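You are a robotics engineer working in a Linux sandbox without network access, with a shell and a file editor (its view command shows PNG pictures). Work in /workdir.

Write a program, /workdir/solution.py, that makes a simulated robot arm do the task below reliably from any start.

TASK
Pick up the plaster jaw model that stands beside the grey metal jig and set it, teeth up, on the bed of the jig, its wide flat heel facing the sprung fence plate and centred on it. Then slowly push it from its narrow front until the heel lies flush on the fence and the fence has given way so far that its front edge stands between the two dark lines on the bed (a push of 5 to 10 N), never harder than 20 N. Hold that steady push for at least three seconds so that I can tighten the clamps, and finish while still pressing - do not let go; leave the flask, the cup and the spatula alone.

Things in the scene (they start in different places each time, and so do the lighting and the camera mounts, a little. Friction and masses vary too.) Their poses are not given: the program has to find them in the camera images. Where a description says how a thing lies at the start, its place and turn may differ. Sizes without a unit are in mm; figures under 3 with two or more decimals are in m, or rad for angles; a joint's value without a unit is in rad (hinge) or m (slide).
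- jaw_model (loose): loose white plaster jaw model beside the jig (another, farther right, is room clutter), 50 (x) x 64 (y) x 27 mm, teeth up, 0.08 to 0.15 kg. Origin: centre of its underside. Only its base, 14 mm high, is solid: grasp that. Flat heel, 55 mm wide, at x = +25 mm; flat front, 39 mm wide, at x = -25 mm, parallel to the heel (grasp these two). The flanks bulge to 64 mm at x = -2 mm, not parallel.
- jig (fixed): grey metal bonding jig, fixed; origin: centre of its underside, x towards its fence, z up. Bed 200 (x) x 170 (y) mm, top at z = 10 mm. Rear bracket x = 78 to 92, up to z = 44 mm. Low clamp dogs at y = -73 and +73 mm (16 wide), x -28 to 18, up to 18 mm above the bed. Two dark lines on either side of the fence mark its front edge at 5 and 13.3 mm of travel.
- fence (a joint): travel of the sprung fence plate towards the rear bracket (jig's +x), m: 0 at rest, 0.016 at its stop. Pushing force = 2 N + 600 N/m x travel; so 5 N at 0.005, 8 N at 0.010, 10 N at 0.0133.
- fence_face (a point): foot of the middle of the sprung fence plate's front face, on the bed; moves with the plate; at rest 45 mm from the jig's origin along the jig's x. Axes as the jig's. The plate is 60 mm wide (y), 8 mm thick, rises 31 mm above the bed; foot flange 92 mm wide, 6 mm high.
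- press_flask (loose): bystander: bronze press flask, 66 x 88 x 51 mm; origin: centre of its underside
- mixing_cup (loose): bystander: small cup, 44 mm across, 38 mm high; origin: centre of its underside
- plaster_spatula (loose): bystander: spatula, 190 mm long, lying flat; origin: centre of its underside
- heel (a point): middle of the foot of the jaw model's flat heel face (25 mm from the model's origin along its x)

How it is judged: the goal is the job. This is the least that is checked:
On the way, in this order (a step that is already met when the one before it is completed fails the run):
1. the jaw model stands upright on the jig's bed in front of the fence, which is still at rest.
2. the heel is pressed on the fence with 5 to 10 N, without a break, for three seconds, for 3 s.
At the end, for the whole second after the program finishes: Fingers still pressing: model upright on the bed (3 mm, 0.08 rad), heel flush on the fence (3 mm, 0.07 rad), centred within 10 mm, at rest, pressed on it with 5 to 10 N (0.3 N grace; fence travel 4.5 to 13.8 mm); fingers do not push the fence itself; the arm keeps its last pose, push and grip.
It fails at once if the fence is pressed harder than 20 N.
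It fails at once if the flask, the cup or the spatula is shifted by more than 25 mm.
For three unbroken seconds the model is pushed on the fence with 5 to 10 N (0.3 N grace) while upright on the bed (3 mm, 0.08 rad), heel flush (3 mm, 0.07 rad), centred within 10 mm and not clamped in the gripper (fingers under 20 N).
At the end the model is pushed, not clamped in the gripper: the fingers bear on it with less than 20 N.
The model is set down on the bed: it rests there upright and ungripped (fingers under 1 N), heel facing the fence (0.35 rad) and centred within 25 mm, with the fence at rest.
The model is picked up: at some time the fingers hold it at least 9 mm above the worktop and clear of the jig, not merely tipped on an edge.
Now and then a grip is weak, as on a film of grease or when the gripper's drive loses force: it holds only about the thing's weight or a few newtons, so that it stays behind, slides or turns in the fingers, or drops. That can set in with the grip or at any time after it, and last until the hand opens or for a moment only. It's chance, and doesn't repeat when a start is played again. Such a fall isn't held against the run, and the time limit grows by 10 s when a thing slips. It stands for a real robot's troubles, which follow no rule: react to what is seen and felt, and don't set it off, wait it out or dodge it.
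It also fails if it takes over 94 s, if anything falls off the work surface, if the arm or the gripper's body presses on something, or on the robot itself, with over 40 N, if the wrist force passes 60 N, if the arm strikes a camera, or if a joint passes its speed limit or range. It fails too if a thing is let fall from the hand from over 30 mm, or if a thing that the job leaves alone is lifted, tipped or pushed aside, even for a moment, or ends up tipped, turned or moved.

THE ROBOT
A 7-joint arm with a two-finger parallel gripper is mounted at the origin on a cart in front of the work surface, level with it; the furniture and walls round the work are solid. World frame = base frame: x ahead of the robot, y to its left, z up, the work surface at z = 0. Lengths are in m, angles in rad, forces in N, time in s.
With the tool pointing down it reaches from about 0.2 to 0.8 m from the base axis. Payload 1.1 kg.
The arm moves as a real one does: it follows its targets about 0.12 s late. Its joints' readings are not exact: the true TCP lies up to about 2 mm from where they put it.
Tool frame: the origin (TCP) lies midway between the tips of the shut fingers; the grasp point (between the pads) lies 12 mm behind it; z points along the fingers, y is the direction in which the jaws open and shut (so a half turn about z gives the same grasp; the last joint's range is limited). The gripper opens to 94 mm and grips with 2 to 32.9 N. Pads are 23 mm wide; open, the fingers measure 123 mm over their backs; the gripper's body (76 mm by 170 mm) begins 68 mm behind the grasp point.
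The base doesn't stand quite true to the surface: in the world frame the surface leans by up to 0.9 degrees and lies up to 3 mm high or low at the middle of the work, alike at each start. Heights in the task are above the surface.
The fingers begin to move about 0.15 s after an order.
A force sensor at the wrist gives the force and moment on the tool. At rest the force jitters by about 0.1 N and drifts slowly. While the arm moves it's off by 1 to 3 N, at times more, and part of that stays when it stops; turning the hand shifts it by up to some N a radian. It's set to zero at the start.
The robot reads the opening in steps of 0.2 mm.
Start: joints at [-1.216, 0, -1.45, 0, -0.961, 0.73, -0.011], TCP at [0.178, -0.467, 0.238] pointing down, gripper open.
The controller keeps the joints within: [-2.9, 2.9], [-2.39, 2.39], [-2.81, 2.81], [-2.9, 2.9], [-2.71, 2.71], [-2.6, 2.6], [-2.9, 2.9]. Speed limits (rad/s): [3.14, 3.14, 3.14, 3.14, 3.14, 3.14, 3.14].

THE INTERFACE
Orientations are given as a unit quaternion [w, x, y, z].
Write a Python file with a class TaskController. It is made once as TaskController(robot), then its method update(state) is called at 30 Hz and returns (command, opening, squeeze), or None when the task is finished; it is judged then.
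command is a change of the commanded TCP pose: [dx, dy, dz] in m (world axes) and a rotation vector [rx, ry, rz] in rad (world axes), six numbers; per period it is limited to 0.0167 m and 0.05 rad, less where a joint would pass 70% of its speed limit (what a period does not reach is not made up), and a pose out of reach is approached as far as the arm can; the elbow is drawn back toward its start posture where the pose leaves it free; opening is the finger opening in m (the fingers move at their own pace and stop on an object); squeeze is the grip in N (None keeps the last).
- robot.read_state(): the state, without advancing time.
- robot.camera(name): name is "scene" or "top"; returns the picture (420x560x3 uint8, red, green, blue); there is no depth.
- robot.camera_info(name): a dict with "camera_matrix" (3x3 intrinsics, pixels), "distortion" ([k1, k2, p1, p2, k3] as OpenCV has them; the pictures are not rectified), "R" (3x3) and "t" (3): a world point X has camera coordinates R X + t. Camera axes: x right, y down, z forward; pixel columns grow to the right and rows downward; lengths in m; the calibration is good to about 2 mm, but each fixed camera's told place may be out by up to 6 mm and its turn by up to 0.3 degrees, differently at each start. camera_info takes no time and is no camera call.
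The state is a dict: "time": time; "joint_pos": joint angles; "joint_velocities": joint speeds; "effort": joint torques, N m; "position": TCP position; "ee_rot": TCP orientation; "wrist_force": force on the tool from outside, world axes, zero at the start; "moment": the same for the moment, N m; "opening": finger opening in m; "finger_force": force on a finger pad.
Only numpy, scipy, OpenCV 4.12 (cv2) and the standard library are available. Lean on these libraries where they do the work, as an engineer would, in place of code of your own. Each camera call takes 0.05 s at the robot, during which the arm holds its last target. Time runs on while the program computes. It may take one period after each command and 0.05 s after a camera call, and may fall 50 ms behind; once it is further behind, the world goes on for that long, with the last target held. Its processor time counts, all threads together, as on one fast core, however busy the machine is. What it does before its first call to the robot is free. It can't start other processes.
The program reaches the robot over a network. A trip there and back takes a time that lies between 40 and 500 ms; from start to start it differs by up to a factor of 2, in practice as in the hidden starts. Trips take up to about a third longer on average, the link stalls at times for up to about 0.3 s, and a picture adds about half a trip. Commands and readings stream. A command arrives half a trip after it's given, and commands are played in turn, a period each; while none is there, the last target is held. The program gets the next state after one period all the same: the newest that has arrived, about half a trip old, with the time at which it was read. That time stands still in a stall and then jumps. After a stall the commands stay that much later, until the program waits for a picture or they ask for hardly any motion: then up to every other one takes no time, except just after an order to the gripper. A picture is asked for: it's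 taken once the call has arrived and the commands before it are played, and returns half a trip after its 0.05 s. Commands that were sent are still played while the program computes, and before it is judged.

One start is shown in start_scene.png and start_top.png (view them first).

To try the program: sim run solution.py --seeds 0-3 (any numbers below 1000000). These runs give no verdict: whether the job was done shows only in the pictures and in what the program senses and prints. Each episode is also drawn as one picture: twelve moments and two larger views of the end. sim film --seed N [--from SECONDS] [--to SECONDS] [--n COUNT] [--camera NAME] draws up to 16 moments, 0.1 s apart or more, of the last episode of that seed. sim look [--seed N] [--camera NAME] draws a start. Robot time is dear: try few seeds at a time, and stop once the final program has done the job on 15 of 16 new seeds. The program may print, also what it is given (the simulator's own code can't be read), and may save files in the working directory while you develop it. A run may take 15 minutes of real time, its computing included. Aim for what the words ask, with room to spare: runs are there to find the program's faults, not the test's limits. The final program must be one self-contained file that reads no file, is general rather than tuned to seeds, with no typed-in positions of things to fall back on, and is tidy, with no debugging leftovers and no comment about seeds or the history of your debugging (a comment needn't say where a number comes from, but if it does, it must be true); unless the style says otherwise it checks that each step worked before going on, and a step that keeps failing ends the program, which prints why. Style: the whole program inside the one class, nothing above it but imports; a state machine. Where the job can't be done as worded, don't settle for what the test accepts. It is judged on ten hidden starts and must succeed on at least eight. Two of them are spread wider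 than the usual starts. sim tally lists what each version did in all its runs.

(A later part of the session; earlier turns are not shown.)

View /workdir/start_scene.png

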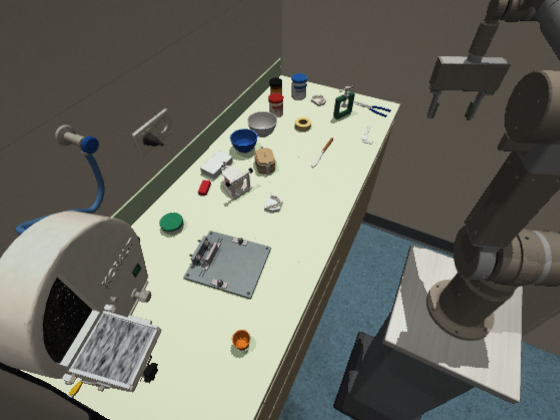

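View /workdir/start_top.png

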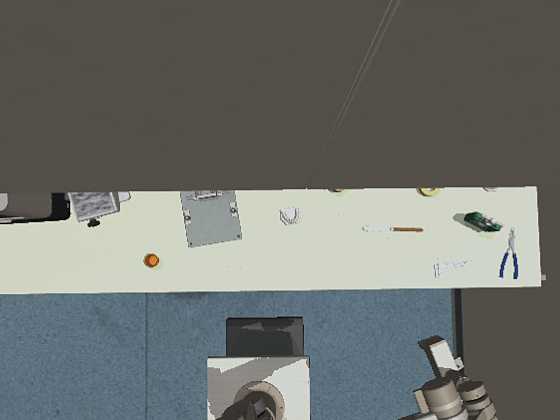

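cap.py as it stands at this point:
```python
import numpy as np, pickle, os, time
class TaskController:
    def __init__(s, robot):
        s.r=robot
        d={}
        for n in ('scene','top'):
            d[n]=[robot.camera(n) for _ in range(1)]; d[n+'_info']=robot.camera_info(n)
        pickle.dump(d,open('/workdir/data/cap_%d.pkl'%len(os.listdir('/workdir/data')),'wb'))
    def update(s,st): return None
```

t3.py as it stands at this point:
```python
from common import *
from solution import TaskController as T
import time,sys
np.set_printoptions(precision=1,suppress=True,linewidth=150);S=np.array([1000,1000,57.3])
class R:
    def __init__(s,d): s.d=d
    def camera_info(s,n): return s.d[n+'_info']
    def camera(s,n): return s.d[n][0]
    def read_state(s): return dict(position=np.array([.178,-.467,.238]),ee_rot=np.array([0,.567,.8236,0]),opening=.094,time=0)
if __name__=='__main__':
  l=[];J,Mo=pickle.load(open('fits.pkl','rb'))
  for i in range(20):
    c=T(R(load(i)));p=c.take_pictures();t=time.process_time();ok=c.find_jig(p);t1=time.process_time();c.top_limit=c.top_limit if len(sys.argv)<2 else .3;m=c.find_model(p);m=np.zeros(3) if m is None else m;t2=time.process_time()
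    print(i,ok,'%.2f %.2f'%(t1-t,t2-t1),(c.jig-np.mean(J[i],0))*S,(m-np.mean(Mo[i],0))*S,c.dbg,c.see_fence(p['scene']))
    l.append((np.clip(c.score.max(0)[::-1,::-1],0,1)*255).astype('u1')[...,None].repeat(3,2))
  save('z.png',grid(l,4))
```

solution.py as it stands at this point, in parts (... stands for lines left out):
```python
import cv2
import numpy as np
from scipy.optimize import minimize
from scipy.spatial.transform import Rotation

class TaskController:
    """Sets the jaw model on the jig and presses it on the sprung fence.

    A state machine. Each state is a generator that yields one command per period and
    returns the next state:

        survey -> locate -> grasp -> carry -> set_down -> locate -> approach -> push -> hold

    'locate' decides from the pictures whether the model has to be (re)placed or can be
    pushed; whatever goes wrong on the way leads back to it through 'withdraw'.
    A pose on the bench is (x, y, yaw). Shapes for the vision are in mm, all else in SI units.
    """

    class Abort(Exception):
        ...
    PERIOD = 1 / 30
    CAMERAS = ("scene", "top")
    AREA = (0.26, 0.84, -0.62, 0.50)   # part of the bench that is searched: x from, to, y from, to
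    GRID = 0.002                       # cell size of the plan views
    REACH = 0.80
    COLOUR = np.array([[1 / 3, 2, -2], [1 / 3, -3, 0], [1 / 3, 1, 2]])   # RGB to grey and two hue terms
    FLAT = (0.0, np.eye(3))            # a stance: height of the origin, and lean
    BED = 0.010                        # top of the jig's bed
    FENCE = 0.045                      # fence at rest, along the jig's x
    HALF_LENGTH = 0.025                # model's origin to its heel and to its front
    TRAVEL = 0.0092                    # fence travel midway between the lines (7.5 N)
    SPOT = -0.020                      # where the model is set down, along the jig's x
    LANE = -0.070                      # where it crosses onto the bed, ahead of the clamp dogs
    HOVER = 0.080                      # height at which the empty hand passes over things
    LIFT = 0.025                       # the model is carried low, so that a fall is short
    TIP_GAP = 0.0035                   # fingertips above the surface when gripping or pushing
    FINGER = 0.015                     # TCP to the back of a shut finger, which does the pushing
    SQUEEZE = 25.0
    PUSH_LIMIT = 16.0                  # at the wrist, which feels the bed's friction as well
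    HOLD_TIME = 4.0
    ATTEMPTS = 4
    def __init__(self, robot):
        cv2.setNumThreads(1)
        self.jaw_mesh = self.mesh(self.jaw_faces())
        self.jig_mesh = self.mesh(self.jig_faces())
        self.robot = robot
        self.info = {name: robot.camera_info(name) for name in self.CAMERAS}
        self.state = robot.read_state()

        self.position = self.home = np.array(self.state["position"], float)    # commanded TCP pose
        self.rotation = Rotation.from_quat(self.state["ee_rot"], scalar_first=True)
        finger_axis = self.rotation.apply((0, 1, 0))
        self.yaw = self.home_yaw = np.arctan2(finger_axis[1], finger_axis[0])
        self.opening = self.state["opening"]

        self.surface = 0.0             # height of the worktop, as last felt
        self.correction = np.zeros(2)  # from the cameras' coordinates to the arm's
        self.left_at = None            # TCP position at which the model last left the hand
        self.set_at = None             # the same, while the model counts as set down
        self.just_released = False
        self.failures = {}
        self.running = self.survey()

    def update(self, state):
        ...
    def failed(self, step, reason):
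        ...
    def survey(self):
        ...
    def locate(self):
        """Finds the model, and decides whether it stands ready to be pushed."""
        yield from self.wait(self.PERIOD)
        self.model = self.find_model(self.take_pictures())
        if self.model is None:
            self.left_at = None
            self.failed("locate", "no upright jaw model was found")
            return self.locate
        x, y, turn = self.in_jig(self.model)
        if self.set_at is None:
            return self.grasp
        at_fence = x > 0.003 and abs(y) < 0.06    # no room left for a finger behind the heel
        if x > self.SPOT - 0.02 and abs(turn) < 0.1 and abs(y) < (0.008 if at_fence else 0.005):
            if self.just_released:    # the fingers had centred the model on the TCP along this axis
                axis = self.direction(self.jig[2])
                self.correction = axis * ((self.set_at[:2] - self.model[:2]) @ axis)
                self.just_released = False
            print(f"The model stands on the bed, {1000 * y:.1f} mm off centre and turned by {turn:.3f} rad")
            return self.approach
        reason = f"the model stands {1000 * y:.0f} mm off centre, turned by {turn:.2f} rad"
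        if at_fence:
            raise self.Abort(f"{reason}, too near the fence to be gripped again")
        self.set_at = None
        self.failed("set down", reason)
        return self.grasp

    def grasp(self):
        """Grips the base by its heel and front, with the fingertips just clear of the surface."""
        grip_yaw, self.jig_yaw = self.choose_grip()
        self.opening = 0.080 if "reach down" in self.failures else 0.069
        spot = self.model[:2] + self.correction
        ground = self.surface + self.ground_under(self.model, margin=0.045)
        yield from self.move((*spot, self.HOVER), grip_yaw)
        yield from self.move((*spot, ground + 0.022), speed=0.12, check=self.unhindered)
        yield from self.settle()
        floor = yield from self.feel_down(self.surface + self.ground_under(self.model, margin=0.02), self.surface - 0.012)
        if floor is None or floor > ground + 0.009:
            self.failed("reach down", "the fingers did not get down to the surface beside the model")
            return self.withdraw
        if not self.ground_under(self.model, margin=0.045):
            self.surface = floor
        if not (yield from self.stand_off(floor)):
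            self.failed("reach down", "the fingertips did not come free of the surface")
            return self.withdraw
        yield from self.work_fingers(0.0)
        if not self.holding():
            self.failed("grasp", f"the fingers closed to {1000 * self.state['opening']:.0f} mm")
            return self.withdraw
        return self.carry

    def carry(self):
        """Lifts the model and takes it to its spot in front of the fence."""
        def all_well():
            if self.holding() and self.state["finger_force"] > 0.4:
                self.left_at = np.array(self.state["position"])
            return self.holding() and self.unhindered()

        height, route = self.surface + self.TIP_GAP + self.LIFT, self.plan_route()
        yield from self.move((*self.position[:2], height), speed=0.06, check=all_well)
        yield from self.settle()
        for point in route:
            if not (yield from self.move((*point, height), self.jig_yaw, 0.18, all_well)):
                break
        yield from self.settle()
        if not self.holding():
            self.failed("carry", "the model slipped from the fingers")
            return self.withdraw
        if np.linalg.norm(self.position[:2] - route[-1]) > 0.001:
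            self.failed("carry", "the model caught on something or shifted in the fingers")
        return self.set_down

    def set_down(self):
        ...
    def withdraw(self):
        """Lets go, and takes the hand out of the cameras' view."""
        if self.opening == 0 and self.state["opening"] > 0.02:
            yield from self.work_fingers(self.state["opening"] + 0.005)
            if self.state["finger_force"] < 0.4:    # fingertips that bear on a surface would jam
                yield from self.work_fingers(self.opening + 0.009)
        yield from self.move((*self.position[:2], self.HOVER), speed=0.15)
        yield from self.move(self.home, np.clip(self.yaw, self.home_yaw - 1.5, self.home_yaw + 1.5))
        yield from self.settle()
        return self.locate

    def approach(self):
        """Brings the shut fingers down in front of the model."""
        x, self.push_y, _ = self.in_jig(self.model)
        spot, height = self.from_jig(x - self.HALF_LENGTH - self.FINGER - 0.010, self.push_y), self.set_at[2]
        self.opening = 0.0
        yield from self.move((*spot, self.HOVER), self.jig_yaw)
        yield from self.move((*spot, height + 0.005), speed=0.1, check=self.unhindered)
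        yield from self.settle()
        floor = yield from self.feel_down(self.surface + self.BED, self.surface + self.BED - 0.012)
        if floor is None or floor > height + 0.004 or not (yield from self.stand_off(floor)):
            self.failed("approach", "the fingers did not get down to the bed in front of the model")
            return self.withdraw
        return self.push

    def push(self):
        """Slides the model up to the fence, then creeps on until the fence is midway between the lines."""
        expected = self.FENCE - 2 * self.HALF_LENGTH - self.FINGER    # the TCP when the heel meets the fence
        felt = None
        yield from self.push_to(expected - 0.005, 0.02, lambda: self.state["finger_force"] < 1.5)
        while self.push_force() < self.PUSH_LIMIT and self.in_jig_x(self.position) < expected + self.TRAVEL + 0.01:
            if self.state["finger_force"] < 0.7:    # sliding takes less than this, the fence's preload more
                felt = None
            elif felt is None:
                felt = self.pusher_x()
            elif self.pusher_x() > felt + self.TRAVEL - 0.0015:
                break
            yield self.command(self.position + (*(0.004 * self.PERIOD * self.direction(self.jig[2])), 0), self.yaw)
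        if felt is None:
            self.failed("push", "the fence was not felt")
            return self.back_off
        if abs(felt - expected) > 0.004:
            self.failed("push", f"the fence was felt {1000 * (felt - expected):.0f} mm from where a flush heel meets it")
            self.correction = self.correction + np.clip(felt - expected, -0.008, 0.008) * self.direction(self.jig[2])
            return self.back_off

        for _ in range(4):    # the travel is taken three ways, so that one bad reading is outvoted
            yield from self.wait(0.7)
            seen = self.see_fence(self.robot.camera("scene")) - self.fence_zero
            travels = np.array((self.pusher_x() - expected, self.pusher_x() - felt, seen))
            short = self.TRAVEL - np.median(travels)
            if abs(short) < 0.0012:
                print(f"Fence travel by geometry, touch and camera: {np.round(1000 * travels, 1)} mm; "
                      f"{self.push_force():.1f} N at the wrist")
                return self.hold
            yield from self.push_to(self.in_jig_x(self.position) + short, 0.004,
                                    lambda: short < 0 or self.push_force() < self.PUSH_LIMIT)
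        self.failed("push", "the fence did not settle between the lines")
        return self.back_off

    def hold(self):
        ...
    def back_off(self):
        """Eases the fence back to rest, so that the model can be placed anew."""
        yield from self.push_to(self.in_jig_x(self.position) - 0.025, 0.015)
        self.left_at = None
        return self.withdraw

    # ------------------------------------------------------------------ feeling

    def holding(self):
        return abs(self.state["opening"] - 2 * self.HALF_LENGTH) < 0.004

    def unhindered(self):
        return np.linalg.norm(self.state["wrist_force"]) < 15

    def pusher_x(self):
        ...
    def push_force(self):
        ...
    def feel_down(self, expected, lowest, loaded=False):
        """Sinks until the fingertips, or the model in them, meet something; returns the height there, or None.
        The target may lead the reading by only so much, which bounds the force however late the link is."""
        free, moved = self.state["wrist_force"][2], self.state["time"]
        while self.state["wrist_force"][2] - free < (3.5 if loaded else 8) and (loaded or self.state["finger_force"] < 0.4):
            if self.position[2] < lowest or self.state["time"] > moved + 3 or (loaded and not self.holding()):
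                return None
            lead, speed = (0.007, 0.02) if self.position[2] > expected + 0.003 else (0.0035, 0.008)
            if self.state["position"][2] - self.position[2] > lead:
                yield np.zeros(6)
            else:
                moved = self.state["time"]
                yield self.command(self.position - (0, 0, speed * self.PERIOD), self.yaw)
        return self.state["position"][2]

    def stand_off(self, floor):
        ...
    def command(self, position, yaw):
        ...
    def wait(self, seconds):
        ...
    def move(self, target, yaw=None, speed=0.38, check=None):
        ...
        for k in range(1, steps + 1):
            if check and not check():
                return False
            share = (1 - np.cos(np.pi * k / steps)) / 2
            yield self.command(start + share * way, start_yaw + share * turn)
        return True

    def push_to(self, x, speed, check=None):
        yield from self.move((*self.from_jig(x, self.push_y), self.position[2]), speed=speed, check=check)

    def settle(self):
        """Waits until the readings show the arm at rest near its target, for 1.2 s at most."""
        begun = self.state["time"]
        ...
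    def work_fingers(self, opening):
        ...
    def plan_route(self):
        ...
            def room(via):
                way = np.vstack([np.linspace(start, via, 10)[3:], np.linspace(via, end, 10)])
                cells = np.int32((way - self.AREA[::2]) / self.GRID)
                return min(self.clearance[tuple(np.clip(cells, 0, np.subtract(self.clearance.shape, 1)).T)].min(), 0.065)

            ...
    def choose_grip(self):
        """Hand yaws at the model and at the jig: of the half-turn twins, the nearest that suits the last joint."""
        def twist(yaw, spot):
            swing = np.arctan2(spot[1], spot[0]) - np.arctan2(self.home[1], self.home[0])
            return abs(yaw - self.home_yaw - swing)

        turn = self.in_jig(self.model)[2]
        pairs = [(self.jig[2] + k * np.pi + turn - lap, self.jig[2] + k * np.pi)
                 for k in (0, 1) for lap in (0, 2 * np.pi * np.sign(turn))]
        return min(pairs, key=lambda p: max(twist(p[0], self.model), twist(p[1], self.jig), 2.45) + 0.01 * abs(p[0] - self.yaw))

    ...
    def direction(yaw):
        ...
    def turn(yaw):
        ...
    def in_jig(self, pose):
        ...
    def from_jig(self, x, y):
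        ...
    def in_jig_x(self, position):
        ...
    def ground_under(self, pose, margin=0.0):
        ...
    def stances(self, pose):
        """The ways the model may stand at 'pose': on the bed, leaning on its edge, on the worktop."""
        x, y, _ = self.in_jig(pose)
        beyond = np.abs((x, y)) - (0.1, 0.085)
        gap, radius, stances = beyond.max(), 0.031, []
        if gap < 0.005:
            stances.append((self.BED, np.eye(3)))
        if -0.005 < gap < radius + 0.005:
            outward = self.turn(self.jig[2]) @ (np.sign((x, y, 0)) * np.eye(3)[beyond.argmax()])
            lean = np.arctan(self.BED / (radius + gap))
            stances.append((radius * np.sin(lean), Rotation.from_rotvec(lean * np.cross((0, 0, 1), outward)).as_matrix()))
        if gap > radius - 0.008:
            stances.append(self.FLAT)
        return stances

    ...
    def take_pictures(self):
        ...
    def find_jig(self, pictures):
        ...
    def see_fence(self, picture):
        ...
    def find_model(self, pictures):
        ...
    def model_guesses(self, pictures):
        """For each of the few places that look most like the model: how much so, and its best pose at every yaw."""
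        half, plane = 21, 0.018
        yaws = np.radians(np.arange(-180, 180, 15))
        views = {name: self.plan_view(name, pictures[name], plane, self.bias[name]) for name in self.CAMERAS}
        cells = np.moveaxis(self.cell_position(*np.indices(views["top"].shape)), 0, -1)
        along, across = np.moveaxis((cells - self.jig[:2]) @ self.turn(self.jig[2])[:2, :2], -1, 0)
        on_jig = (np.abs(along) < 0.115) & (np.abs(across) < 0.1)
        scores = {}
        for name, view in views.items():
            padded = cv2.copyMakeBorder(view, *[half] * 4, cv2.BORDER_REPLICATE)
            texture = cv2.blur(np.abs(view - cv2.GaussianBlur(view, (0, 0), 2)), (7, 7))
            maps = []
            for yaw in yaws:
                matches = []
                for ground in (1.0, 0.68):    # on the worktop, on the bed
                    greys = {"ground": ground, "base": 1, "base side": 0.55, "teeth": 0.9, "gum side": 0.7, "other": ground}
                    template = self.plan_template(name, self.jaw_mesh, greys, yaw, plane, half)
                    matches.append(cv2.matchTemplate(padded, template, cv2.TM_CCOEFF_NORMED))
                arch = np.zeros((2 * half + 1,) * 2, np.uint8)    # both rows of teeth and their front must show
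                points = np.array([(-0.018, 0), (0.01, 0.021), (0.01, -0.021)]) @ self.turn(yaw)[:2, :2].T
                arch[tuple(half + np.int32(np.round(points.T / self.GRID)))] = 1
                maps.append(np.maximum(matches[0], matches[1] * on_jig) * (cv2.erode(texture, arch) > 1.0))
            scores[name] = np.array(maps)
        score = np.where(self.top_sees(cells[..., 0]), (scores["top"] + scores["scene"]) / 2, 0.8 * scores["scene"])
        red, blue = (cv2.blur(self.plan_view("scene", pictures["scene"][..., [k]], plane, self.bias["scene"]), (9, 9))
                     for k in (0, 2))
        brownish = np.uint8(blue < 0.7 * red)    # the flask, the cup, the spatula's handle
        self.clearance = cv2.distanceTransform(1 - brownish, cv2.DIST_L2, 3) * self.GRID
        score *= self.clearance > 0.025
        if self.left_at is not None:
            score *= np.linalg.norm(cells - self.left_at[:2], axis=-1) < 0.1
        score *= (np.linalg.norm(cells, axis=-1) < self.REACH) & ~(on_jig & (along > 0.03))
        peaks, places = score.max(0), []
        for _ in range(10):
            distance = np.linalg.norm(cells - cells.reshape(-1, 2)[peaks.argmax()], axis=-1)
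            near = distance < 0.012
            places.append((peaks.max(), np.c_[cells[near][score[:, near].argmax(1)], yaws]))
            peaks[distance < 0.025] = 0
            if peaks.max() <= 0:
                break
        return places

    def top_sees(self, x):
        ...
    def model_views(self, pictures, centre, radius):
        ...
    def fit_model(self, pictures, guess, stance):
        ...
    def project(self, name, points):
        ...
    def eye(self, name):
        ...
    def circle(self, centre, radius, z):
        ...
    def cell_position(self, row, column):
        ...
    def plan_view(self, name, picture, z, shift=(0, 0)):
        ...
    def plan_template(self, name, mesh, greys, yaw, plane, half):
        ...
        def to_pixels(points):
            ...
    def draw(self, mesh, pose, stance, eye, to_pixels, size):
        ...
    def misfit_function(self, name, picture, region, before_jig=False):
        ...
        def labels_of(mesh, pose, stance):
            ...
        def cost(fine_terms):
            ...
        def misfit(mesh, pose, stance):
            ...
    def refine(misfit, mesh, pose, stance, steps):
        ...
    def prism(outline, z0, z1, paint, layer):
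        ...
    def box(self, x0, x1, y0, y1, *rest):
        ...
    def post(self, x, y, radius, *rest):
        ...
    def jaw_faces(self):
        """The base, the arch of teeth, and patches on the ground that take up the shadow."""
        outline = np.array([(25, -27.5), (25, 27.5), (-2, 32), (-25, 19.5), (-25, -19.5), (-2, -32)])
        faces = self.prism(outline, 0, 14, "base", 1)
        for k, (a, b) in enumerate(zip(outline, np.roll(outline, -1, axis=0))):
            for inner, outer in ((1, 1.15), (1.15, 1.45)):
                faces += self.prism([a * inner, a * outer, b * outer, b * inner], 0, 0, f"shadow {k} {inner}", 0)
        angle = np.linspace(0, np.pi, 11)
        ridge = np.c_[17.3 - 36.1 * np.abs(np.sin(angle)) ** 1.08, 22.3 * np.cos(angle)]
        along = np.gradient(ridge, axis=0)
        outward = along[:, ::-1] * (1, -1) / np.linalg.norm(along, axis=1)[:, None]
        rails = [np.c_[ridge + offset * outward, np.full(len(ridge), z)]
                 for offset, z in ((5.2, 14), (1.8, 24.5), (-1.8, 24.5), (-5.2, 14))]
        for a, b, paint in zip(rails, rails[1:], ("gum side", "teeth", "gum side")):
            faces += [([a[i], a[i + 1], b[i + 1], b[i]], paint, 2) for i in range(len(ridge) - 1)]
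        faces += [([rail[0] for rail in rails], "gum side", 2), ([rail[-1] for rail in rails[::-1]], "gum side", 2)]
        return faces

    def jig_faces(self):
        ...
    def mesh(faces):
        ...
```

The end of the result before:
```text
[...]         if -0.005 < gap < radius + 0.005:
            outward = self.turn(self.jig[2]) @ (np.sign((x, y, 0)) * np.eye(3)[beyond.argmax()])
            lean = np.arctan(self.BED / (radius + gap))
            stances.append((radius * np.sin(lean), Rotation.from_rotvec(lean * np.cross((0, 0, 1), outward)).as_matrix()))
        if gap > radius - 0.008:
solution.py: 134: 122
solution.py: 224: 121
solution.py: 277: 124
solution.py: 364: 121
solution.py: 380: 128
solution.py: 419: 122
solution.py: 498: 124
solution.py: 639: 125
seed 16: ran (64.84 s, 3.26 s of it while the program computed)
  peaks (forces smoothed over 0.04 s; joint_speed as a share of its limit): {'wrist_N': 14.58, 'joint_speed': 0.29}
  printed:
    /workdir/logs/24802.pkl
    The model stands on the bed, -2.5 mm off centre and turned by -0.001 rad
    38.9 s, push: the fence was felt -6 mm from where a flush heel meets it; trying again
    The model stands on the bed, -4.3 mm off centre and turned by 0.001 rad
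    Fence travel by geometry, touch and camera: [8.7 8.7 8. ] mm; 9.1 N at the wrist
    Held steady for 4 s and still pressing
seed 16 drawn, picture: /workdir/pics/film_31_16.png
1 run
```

```bash
cd /workdir; python3 - <<'E'
s=open('solution.py').read()
def rep(a,b):
    global s
    assert s.count(a)==1,a
    s=s.replace(a,b)
rep("else 0.005):","else 0.004):")
rep("        return abs(self.state[\"opening\"] - 2 * self.HALF_LENGTH) < 0.004\n","        return self.opening == 0 and self.state[\"opening\"] > 0.03\n")
rep('''        if not self.holding():
            self.failed("grasp"''','''        if abs(self.state["opening"] - 2 * self.HALF_LENGTH) > 0.004:
            self.failed("grasp"''')
rep('if self.opening == 0 and self.state["opening"] > 0.02:','if self.holding():')
rep("the model caught on something or shifted in the fingers","the model caught on something")
rep('''        yield from self.move((*spot, self.HOVER), grip_yaw)
        yield from self.move((*spot, ground + 0.022), speed=0.12, check=self.unhindered)
        yield from self.settle()
        floor = yield from self.feel_down(self.surface + self.ground_under(self.model, margin=0.02), self.surface - 0.012)
''','''        if not (yield from self.reach(spot, ground + 0.022, grip_yaw)):
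            self.failed("reach", "the hand did not arrive over the model")
            return self.withdraw
        expected = self.surface + self.ground_under(self.model, margin=0.02)
        floor = yield from self.feel_down(expected, self.surface - 0.012)
''')
rep('''        yield from self.move((*spot, self.HOVER), self.jig_yaw)
        yield from self.move((*spot, height + 0.005), speed=0.1, check=self.unhindered)
        yield from self.settle()
''','''        if not (yield from self.reach(spot, height + 0.005, self.jig_yaw)):
            self.failed("approach", "the hand did not arrive in front of the model")
            return self.withdraw
''')
rep('''    def push_to(self''','''    def reach(self, spot, height, yaw):
        """Takes the empty hand over a spot and down to a height; True if the readings confirm it."""
        yield from self.move((*spot, self.HOVER), yaw)
        for _ in range(2):
            if not (yield from self.move((*spot, height), yaw, 0.12, self.unhindered)):
                return False
            yield from self.settle()
            position, rotation, measured_yaw = self.measured_pose()
            if np.linalg.norm(position - self.position) < 0.004 and (rotation * self.rotation.inv()).magnitude() < 0.03:
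                return True
            self.position, self.rotation = position, rotation    # steps that the arm cut short are not made up
            self.yaw += (measured_yaw - self.yaw + np.pi) % (2 * np.pi) - np.pi
        return False

    def push_to(self''')
rep('''        self.position = self.home = np.array(self.state["position"], float)    # commanded TCP pose
        self.rotation = Rotation.from_quat(self.state["ee_rot"], scalar_first=True)
        finger_axis = self.rotation.apply((0, 1, 0))
        self.yaw = self.home_yaw = np.arctan2(finger_axis[1], finger_axis[0])
''','''        self.position, self.rotation, self.yaw = self.measured_pose()    # from here on: the commanded pose
        self.home, self.home_yaw = self.position, self.yaw
''')
rep('''    def holding(self):''','''    def measured_pose(self):
        """The TCP's position and rotation, and the yaw of the axis along which the fingers open."""
        rotation = Rotation.from_quat(self.state["ee_rot"], scalar_first=True)
        x, y, _ = rotation.apply((0, 1, 0))
        return np.array(self.state["position"], float), rotation, np.arctan2(y, x)

    def holding(self):''')
rep('''                self.failed("push", f"the fence was felt'''[4:]+''' {1000 * (felt - expected):.0f} mm from where a flush heel meets it")''','''            self.failed("push", f"the fence was felt {1000 * (felt - expected):.0f} mm from where it should be")''')
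rep('''        while self.state["wrist_force"][2] - free < (3.5 if loaded else 8) and (loaded or self.state["finger_force"] < 0.4):
''','''
        def touching():
            rise = self.state["wrist_force"][2] - free
            return rise > 3.5 if loaded else rise > 8 or self.state["finger_force"] > 0.4

        while not touching():
''')
rep('''                cells = np.int32((way - self.AREA[::2]) / self.GRID)
                return min(self.clearance[tuple(np.clip(cells, 0, np.subtract(self.clearance.shape, 1)).T)].min(), 0.065)
''','''                cells = np.clip((way - self.AREA[::2]) / self.GRID, 0, np.subtract(self.clearance.shape, 1))
                return min(self.clearance[tuple(np.int32(cells.T))].min(), 0.065)
''')
rep('''        return min(pairs, key=lambda p: max(twist(p[0], self.model), twist(p[1], self.jig), 2.45) + 0.01 * abs(p[0] - self.yaw))''','''        return min(pairs, key=lambda p: (max(twist(p[0], self.model), twist(p[1], self.jig), 2.45),
                                         abs(p[0] - self.yaw)))''')
rep('''            stances.append((radius * np.sin(lean), Rotation.from_rotvec(lean * np.cross((0, 0, 1), outward)).as_matrix()))''','''            tilt = Rotation.from_rotvec(lean * np.cross((0, 0, 1), outward))
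            stances.append((radius * np.sin(lean), tilt.as_matrix()))''')
rep('''                    greys = {"ground": ground, "base": 1, "base side": 0.55, "teeth": 0.9, "gum side": 0.7, "other": ground}''','''                    greys = {"ground": ground, "other": ground,
                             "base": 1, "base side": 0.55, "teeth": 0.9, "gum side": 0.7}''')
rep('''        faces += [([rail[0] for rail in rails], "gum side", 2), ([rail[-1] for rail in rails[::-1]], "gum side", 2)]''','''        faces.append(([rail[0] for rail in rails], "gum side", 2))
        faces.append(([rail[-1] for rail in rails[::-1]], "gum side", 2))''')
rep('''        survey -> locate -> grasp -> carry -> set_down -> locate -> approach -> push -> hold
''','''        survey -> locate -> grasp -> carry -> set_down -> withdraw -> locate -> approach -> push -> hold
''')
rep("Eases the fence back to rest, so that the model can be placed anew.","Eases the fence back to rest, so that the model can be looked at and pushed anew.")
rep("        self.just_released = False\n        self.failures","        self.just_released = False     # the model hasn't been touched since\n        self.failures")
open('solution.py','w').write(s)
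E
awk 'length>120{print FNR": "$0}' solution.py; sed -n '/finding things/,/image tools/p' solution.py; sim run solution.py --seeds 100-103
```

```text
666:         best = minimize(lambda d: misfit(mesh, pose + d * steps, stance), np.zeros(3), method="Nelder-Mead", options=options)
    # ------------------------------------------------------------------ finding things

    def take_pictures(self):
        return {name: self.robot.camera(name) for name in self.CAMERAS}

    def find_jig(self, pictures):
        """Sets the jig's pose as each camera sees it, and their mean."""
        bright = np.percentile(self.plan_view("top", pictures["top"], 0), 70, axis=1)
        last_row = np.flatnonzero(bright > 0.8 * bright.max())[-1]
        self.top_limit = self.cell_position(last_row, 0)[0] - 0.008    # the wall cabinet hides the rest

        half = 72
        greys = {"ground": 1, "bed": 0.62, "dog": 0.8, "fence": 0.8, "bracket": 0.6, "other": 0.3}
        view = self.plan_view("scene", pictures["scene"], self.BED)
        view = cv2.pyrDown(cv2.copyMakeBorder(view, *[half] * 4, cv2.BORDER_REPLICATE))
        matches = []
        for yaw in np.radians(np.arange(-90, 91, 4)):
            template = cv2.pyrDown(self.plan_template("scene", self.jig_mesh, greys, yaw, self.BED, half))
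            _, score, _, (column, row) = cv2.minMaxLoc(cv2.matchTemplate(view, template, cv2.TM_CCOEFF_NORMED))
            matches.append((score, *self.cell_position(2 * row, 2 * column), yaw))
        pose = np.array(max(matches)[1:])

        self.jig_seen, errors = {}, {}
        for name in self.CAMERAS:
            misfit = self.misfit_function(name, pictures[name], self.circle(pose, 0.14, self.BED))
            pose, errors[name] = self.refine(misfit, self.jig_mesh, pose, self.FLAT, (0.005, 0.005, 0.03))
            self.jig_seen[name] = pose
        apart = self.jig_seen["top"] - self.jig_seen["scene"]
        if errors["top"] > 0.5 or np.linalg.norm(apart[:2]) > 0.03 or abs(apart[2]) > 0.04:
            self.jig_seen["top"] = self.jig_seen["scene"]
        self.jig = np.mean(list(self.jig_seen.values()), axis=0)
        self.bias = {name: self.jig_seen[name] - self.jig for name in self.CAMERAS}
        return errors["scene"] < 0.3

    def see_fence(self, picture):
        """The fence's travel, from the light band that the left end of its flange makes on the bed."""
        pose, travels = self.jig_seen["scene"], np.arange(-10, 24.5, 0.5) / 1000
        strip = [(self.FENCE + 0.004 + travel, y, 0.016) for travel in travels for y in (0.036, 0.039, 0.042)]
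        pixels = self.project("scene", strip @ self.turn(pose[2]).T + (*pose[:2], 0)).astype(np.float32)
        grey = cv2.remap(picture.astype(np.float32).mean(2), pixels.reshape(-1, 3, 2), None, cv2.INTER_LINEAR)
        windows = np.lib.stride_tricks.sliding_window_view(grey.mean(1), 31)
        before, band, behind = (part.mean(1) for part in np.split(windows, (8, 23), axis=1))
        return travels[15 + np.argmax(band - 0.25 * np.minimum(before, behind) - 0.75 * np.maximum(before, behind))]

    def find_model(self, pictures):
        """The model's pose, or None. Each camera's view is referred to the jig, which cancels its mounting error."""
        tries = []
        for likeness, guesses in self.model_guesses(pictures):
            views = self.model_views(pictures, np.median(guesses, axis=0), 0.052)
            for guess in guesses:
                for stance in self.stances(guess):
                    error = np.mean([misfit(self.jaw_mesh, guess + bias, stance) for misfit, bias in views])
                    tries.append((error, likeness, guess, stance))
        tries.sort(key=lambda t: t[0] - t[1])
        fits = [(*self.fit_model(pictures, guess, stance), likeness) for _, likeness, guess, stance in tries[:5]]
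        error, pose, _ = min(fits, key=lambda fit: fit[0] - fit[2])
        return pose if error < (0.3 if self.left_at is None else 0.4) else None

    def model_guesses(self, pictures):
        """For each of the few places that look most like the model: how much so, and its best pose at every yaw."""
        half, plane = 21, 0.018
        yaws = np.radians(np.arange(-180, 180, 15))
        views = {name: self.plan_view(name, pictures[name], plane, self.bias[name]) for name in self.CAMERAS}
        cells = np.moveaxis(self.cell_position(*np.indices(views["top"].shape)), 0, -1)
        along, across = np.moveaxis((cells - self.jig[:2]) @ self.turn(self.jig[2])[:2, :2], -1, 0)
        on_jig = (np.abs(along) < 0.115) & (np.abs(across) < 0.1)
        scores = {}
        for name, view in views.items():
            padded = cv2.copyMakeBorder(view, *[half] * 4, cv2.BORDER_REPLICATE)
            texture = cv2.blur(np.abs(view - cv2.GaussianBlur(view, (0, 0), 2)), (7, 7))
            maps = []
            for yaw in yaws:
                matches = []
                for ground in (1.0, 0.68):    # on the worktop, on the bed
                    greys = {"ground": ground, "other": ground,
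                             "base": 1, "base side": 0.55, "teeth": 0.9, "gum side": 0.7}
                    template = self.plan_template(name, self.jaw_mesh, greys, yaw, plane, half)
                    matches.append(cv2.matchTemplate(padded, template, cv2.TM_CCOEFF_NORMED))
                arch = np.zeros((2 * half + 1,) * 2, np.uint8)    # both rows of teeth and their front must show
                points = np.array([(-0.018, 0), (0.01, 0.021), (0.01, -0.021)]) @ self.turn(yaw)[:2, :2].T
                arch[tuple(half + np.int32(np.round(points.T / self.GRID)))] = 1
                maps.append(np.maximum(matches[0], matches[1] * on_jig) * (cv2.erode(texture, arch) > 1.0))
            scores[name] = np.array(maps)
        score = np.where(self.top_sees(cells[..., 0]), (scores["top"] + scores["scene"]) / 2, 0.8 * scores["scene"])
        red, blue = (cv2.blur(self.plan_view("scene", pictures["scene"][..., [k]], plane, self.bias["scene"]), (9, 9))
                     for k in (0, 2))
        brownish = np.uint8(blue < 0.7 * red)    # the flask, the cup, the spatula's handle
        self.clearance = cv2.distanceTransform(1 - brownish, cv2.DIST_L2, 3) * self.GRID
        score *= self.clearance > 0.025
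        if self.left_at is not None:
            score *= np.linalg.norm(cells - self.left_at[:2], axis=-1) < 0.1
        score *= (np.linalg.norm(cells, axis=-1) < self.REACH) & ~(on_jig & (along > 0.03))
        peaks, places = score.max(0), []
        for _ in range(10):
            distance = np.linalg.norm(cells - cells.reshape(-1, 2)[peaks.argmax()], axis=-1)
            near = distance < 0.012
            places.append((peaks.max(), np.c_[cells[near][score[:, near].argmax(1)], yaws]))
            peaks[distance < 0.025] = 0
            if peaks.max() <= 0:
                break
        return places

    def top_sees(self, x):
        return x < self.top_limit - 0.025

    def model_views(self, pictures, centre, radius):
        """Misfit function and offset of each camera that sees a model at 'centre'."""
        z = self.ground_under(centre) + 0.012
        return [(self.misfit_function(name, pictures[name], self.circle(centre + bias, radius, z), True), bias)
                for name, bias in self.bias.items() if name != "top" or self.top_sees(centre[0])]

    def fit_model(self, pictures, guess, stance):
        poses, errors = [], []
        for misfit, bias in self.model_views(pictures, guess, 0.048):
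            pose, error = self.refine(misfit, self.jaw_mesh, guess + bias, stance, (0.004, 0.004, 0.15))
            poses.append(pose - bias)
            errors.append(error)
        return np.mean(errors) * (1.5 if len(errors) == 1 else 1), np.mean(poses, axis=0)    # one view is easier to fit

    # ------------------------------------------------------------------ image tools
seed 100: stopped at 104.01 s: out of time (104.01 s, 7.62 s of it while the program computed)
  peaks (forces smoothed over 0.04 s; joint_speed as a share of its limit): {'wrist_N': 46.96, 'joint_speed': 0.39}
  printed:
    7.4 s, reach down: the fingers did not get down to the surface beside the model; trying again
    35.0 s, set down: the model stands -6 mm off centre, turned by 0.01 rad; trying again
    48.8 s, carry: the model slipped from the fingers; trying again
    59.2 s, reach: the hand did not arrive over the model; trying again
    71.6 s, reach down: the fingers did not get down to the surface beside the model; trying again
    81.8 s, reach: the hand did not arrive over the model; trying again
    92.9 s, reach: the hand did not arrive over the model; trying again
seed 101: ran (47.88 s, 3.39 s of it while the program computed)
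  peaks (forces smoothed over 0.04 s; joint_speed as a share of its limit): {'wrist_N': 15.01, 'joint_speed': 0.36}
  printed:
    The model stands on the bed, 0.1 mm off centre and turned by 0.006 rad
    Fence travel by geometry, touch and camera: [7.5 8.6 9. ] mm; 9.1 N at the wrist
    Held steady for 4 s and still pressing
seed 102: ran (50.83 s, 3.37 s of it while the program computed)
  peaks (forces smoothed over 0.04 s; joint_speed as a share of its limit): {'wrist_N': 15.81, 'joint_speed': 0.34}
  printed:
    The model stands on the bed, 1.0 mm off centre and turned by -0.006 rad
    Fence travel by geometry, touch and camera: [9.  9.  8.5] mm; 8.9 N at the wrist
    Held steady for 4 s and still pressing
seed 103: ran (48.93 s, 3.17 s of it while the program computed)
  peaks (forces smoothed over 0.04 s; joint_speed as a share of its limit): {'wrist_N': 13.91, 'joint_speed': 0.35}
  printed:
    The model stands on the bed, 1.3 mm off centre and turned by -0.010 rad
    Fence travel by geometry, touch and camera: [8.5 9.2 9.5] mm; 9.1 N at the wrist
    Held steady for 4 s and still pressing
seed 100 drawn, picture: /workdir/pics/film_35_100.png
seed 101 drawn, picture: /workdir/pics/film_35_101.png
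seed 102 drawn, picture: /workdir/pics/film_35_102.png
seed 103 drawn, picture: /workdir/pics/film_35_103.png
4 run
```

View /workdir/pics/film_35_100.png

```bash
cd /workdir; sim film --seed 100 --from 4 --to 9 --n 6; sim film --seed 100 --from 44 --to 60 --n 16;  sim film --seed 100 --from 0 --to 96 --n 16 --camera top
```

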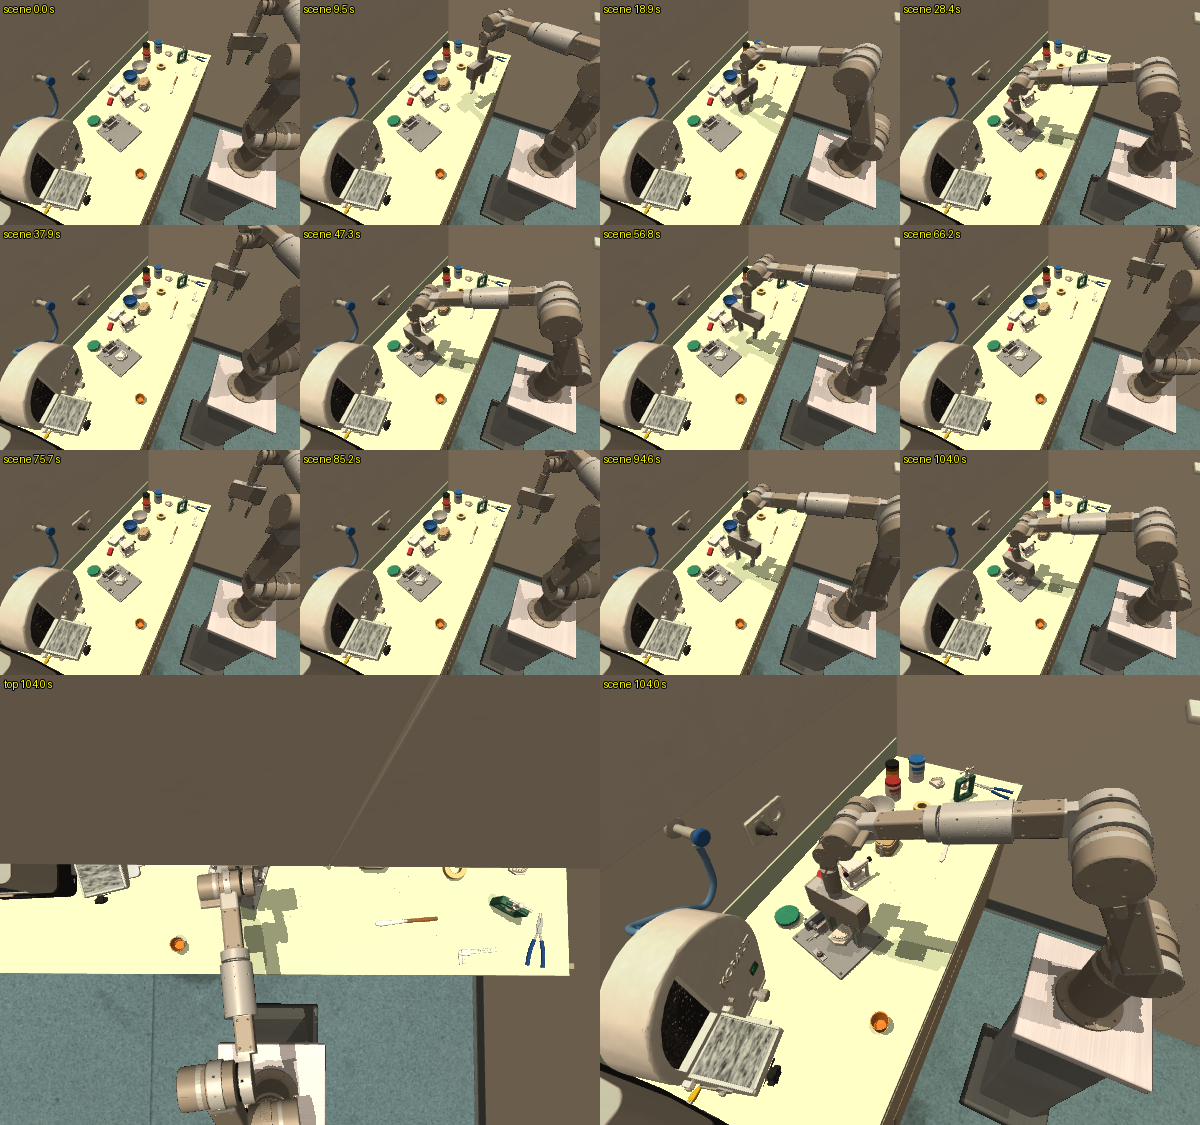

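```text
picture: /workdir/pics/part_0_100.png
picture: /workdir/pics/part_1_100.png
picture: /workdir/pics/part_2_100.png
```

View /workdir/pics/part_1_100.png

```bash
cd /workdir; sim run cap.py --seeds 100 | head -1; export OMP_NUM_THREADS=1; python3 - <<'E'
from t3 import *
c=T(R(load(20)));p=c.take_pictures();print(c.find_jig(p),{k:v*S for k,v in c.jig_seen.items()},c.top_limit);m=c.find_model(p);print(m*S)
for mf,b in c.model_views(p,m,.048):
    q,e=c.refine(mf,c.jaw_mesh,m+b,c.FLAT,(.004,.004,.15));print(q*S,e)
save('z.png',grid([ortho(p[k],c.info[k],.012,.48,.8,-.25,.25,.0006) for k in p],2))
E
```

View /workdir/pics/z.png

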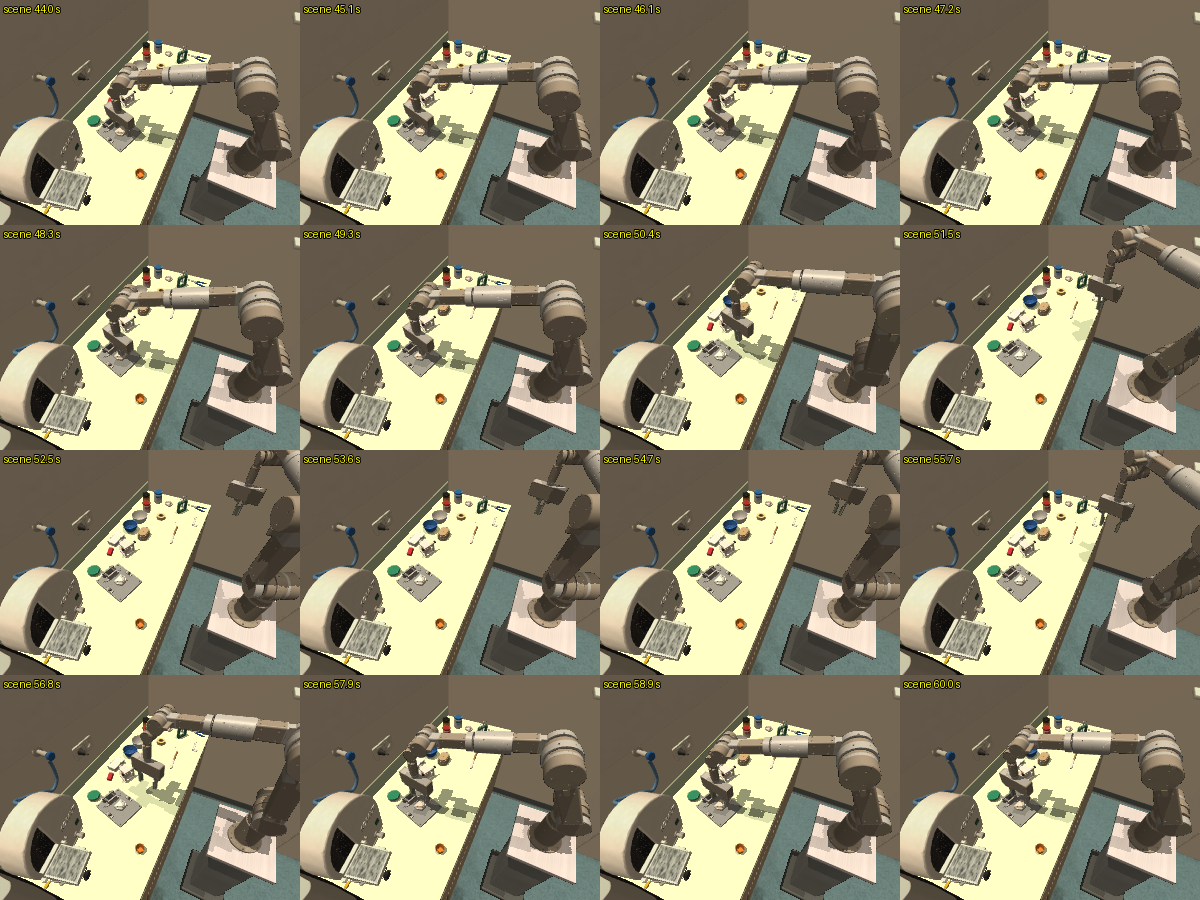

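```text
seed 100: ran (2.01 s)
True {'scene': array([668.4, 101.2, -15.9]), 'top': array([662.9,  96.8, -15.4])} 0.6699999999999999
[ 612.9 -126.3   67.8]
[ 615.3 -125.2   67.7] 0.07420070288300261
[ 610.7 -127.3   67.9] 0.12399396836086174
```

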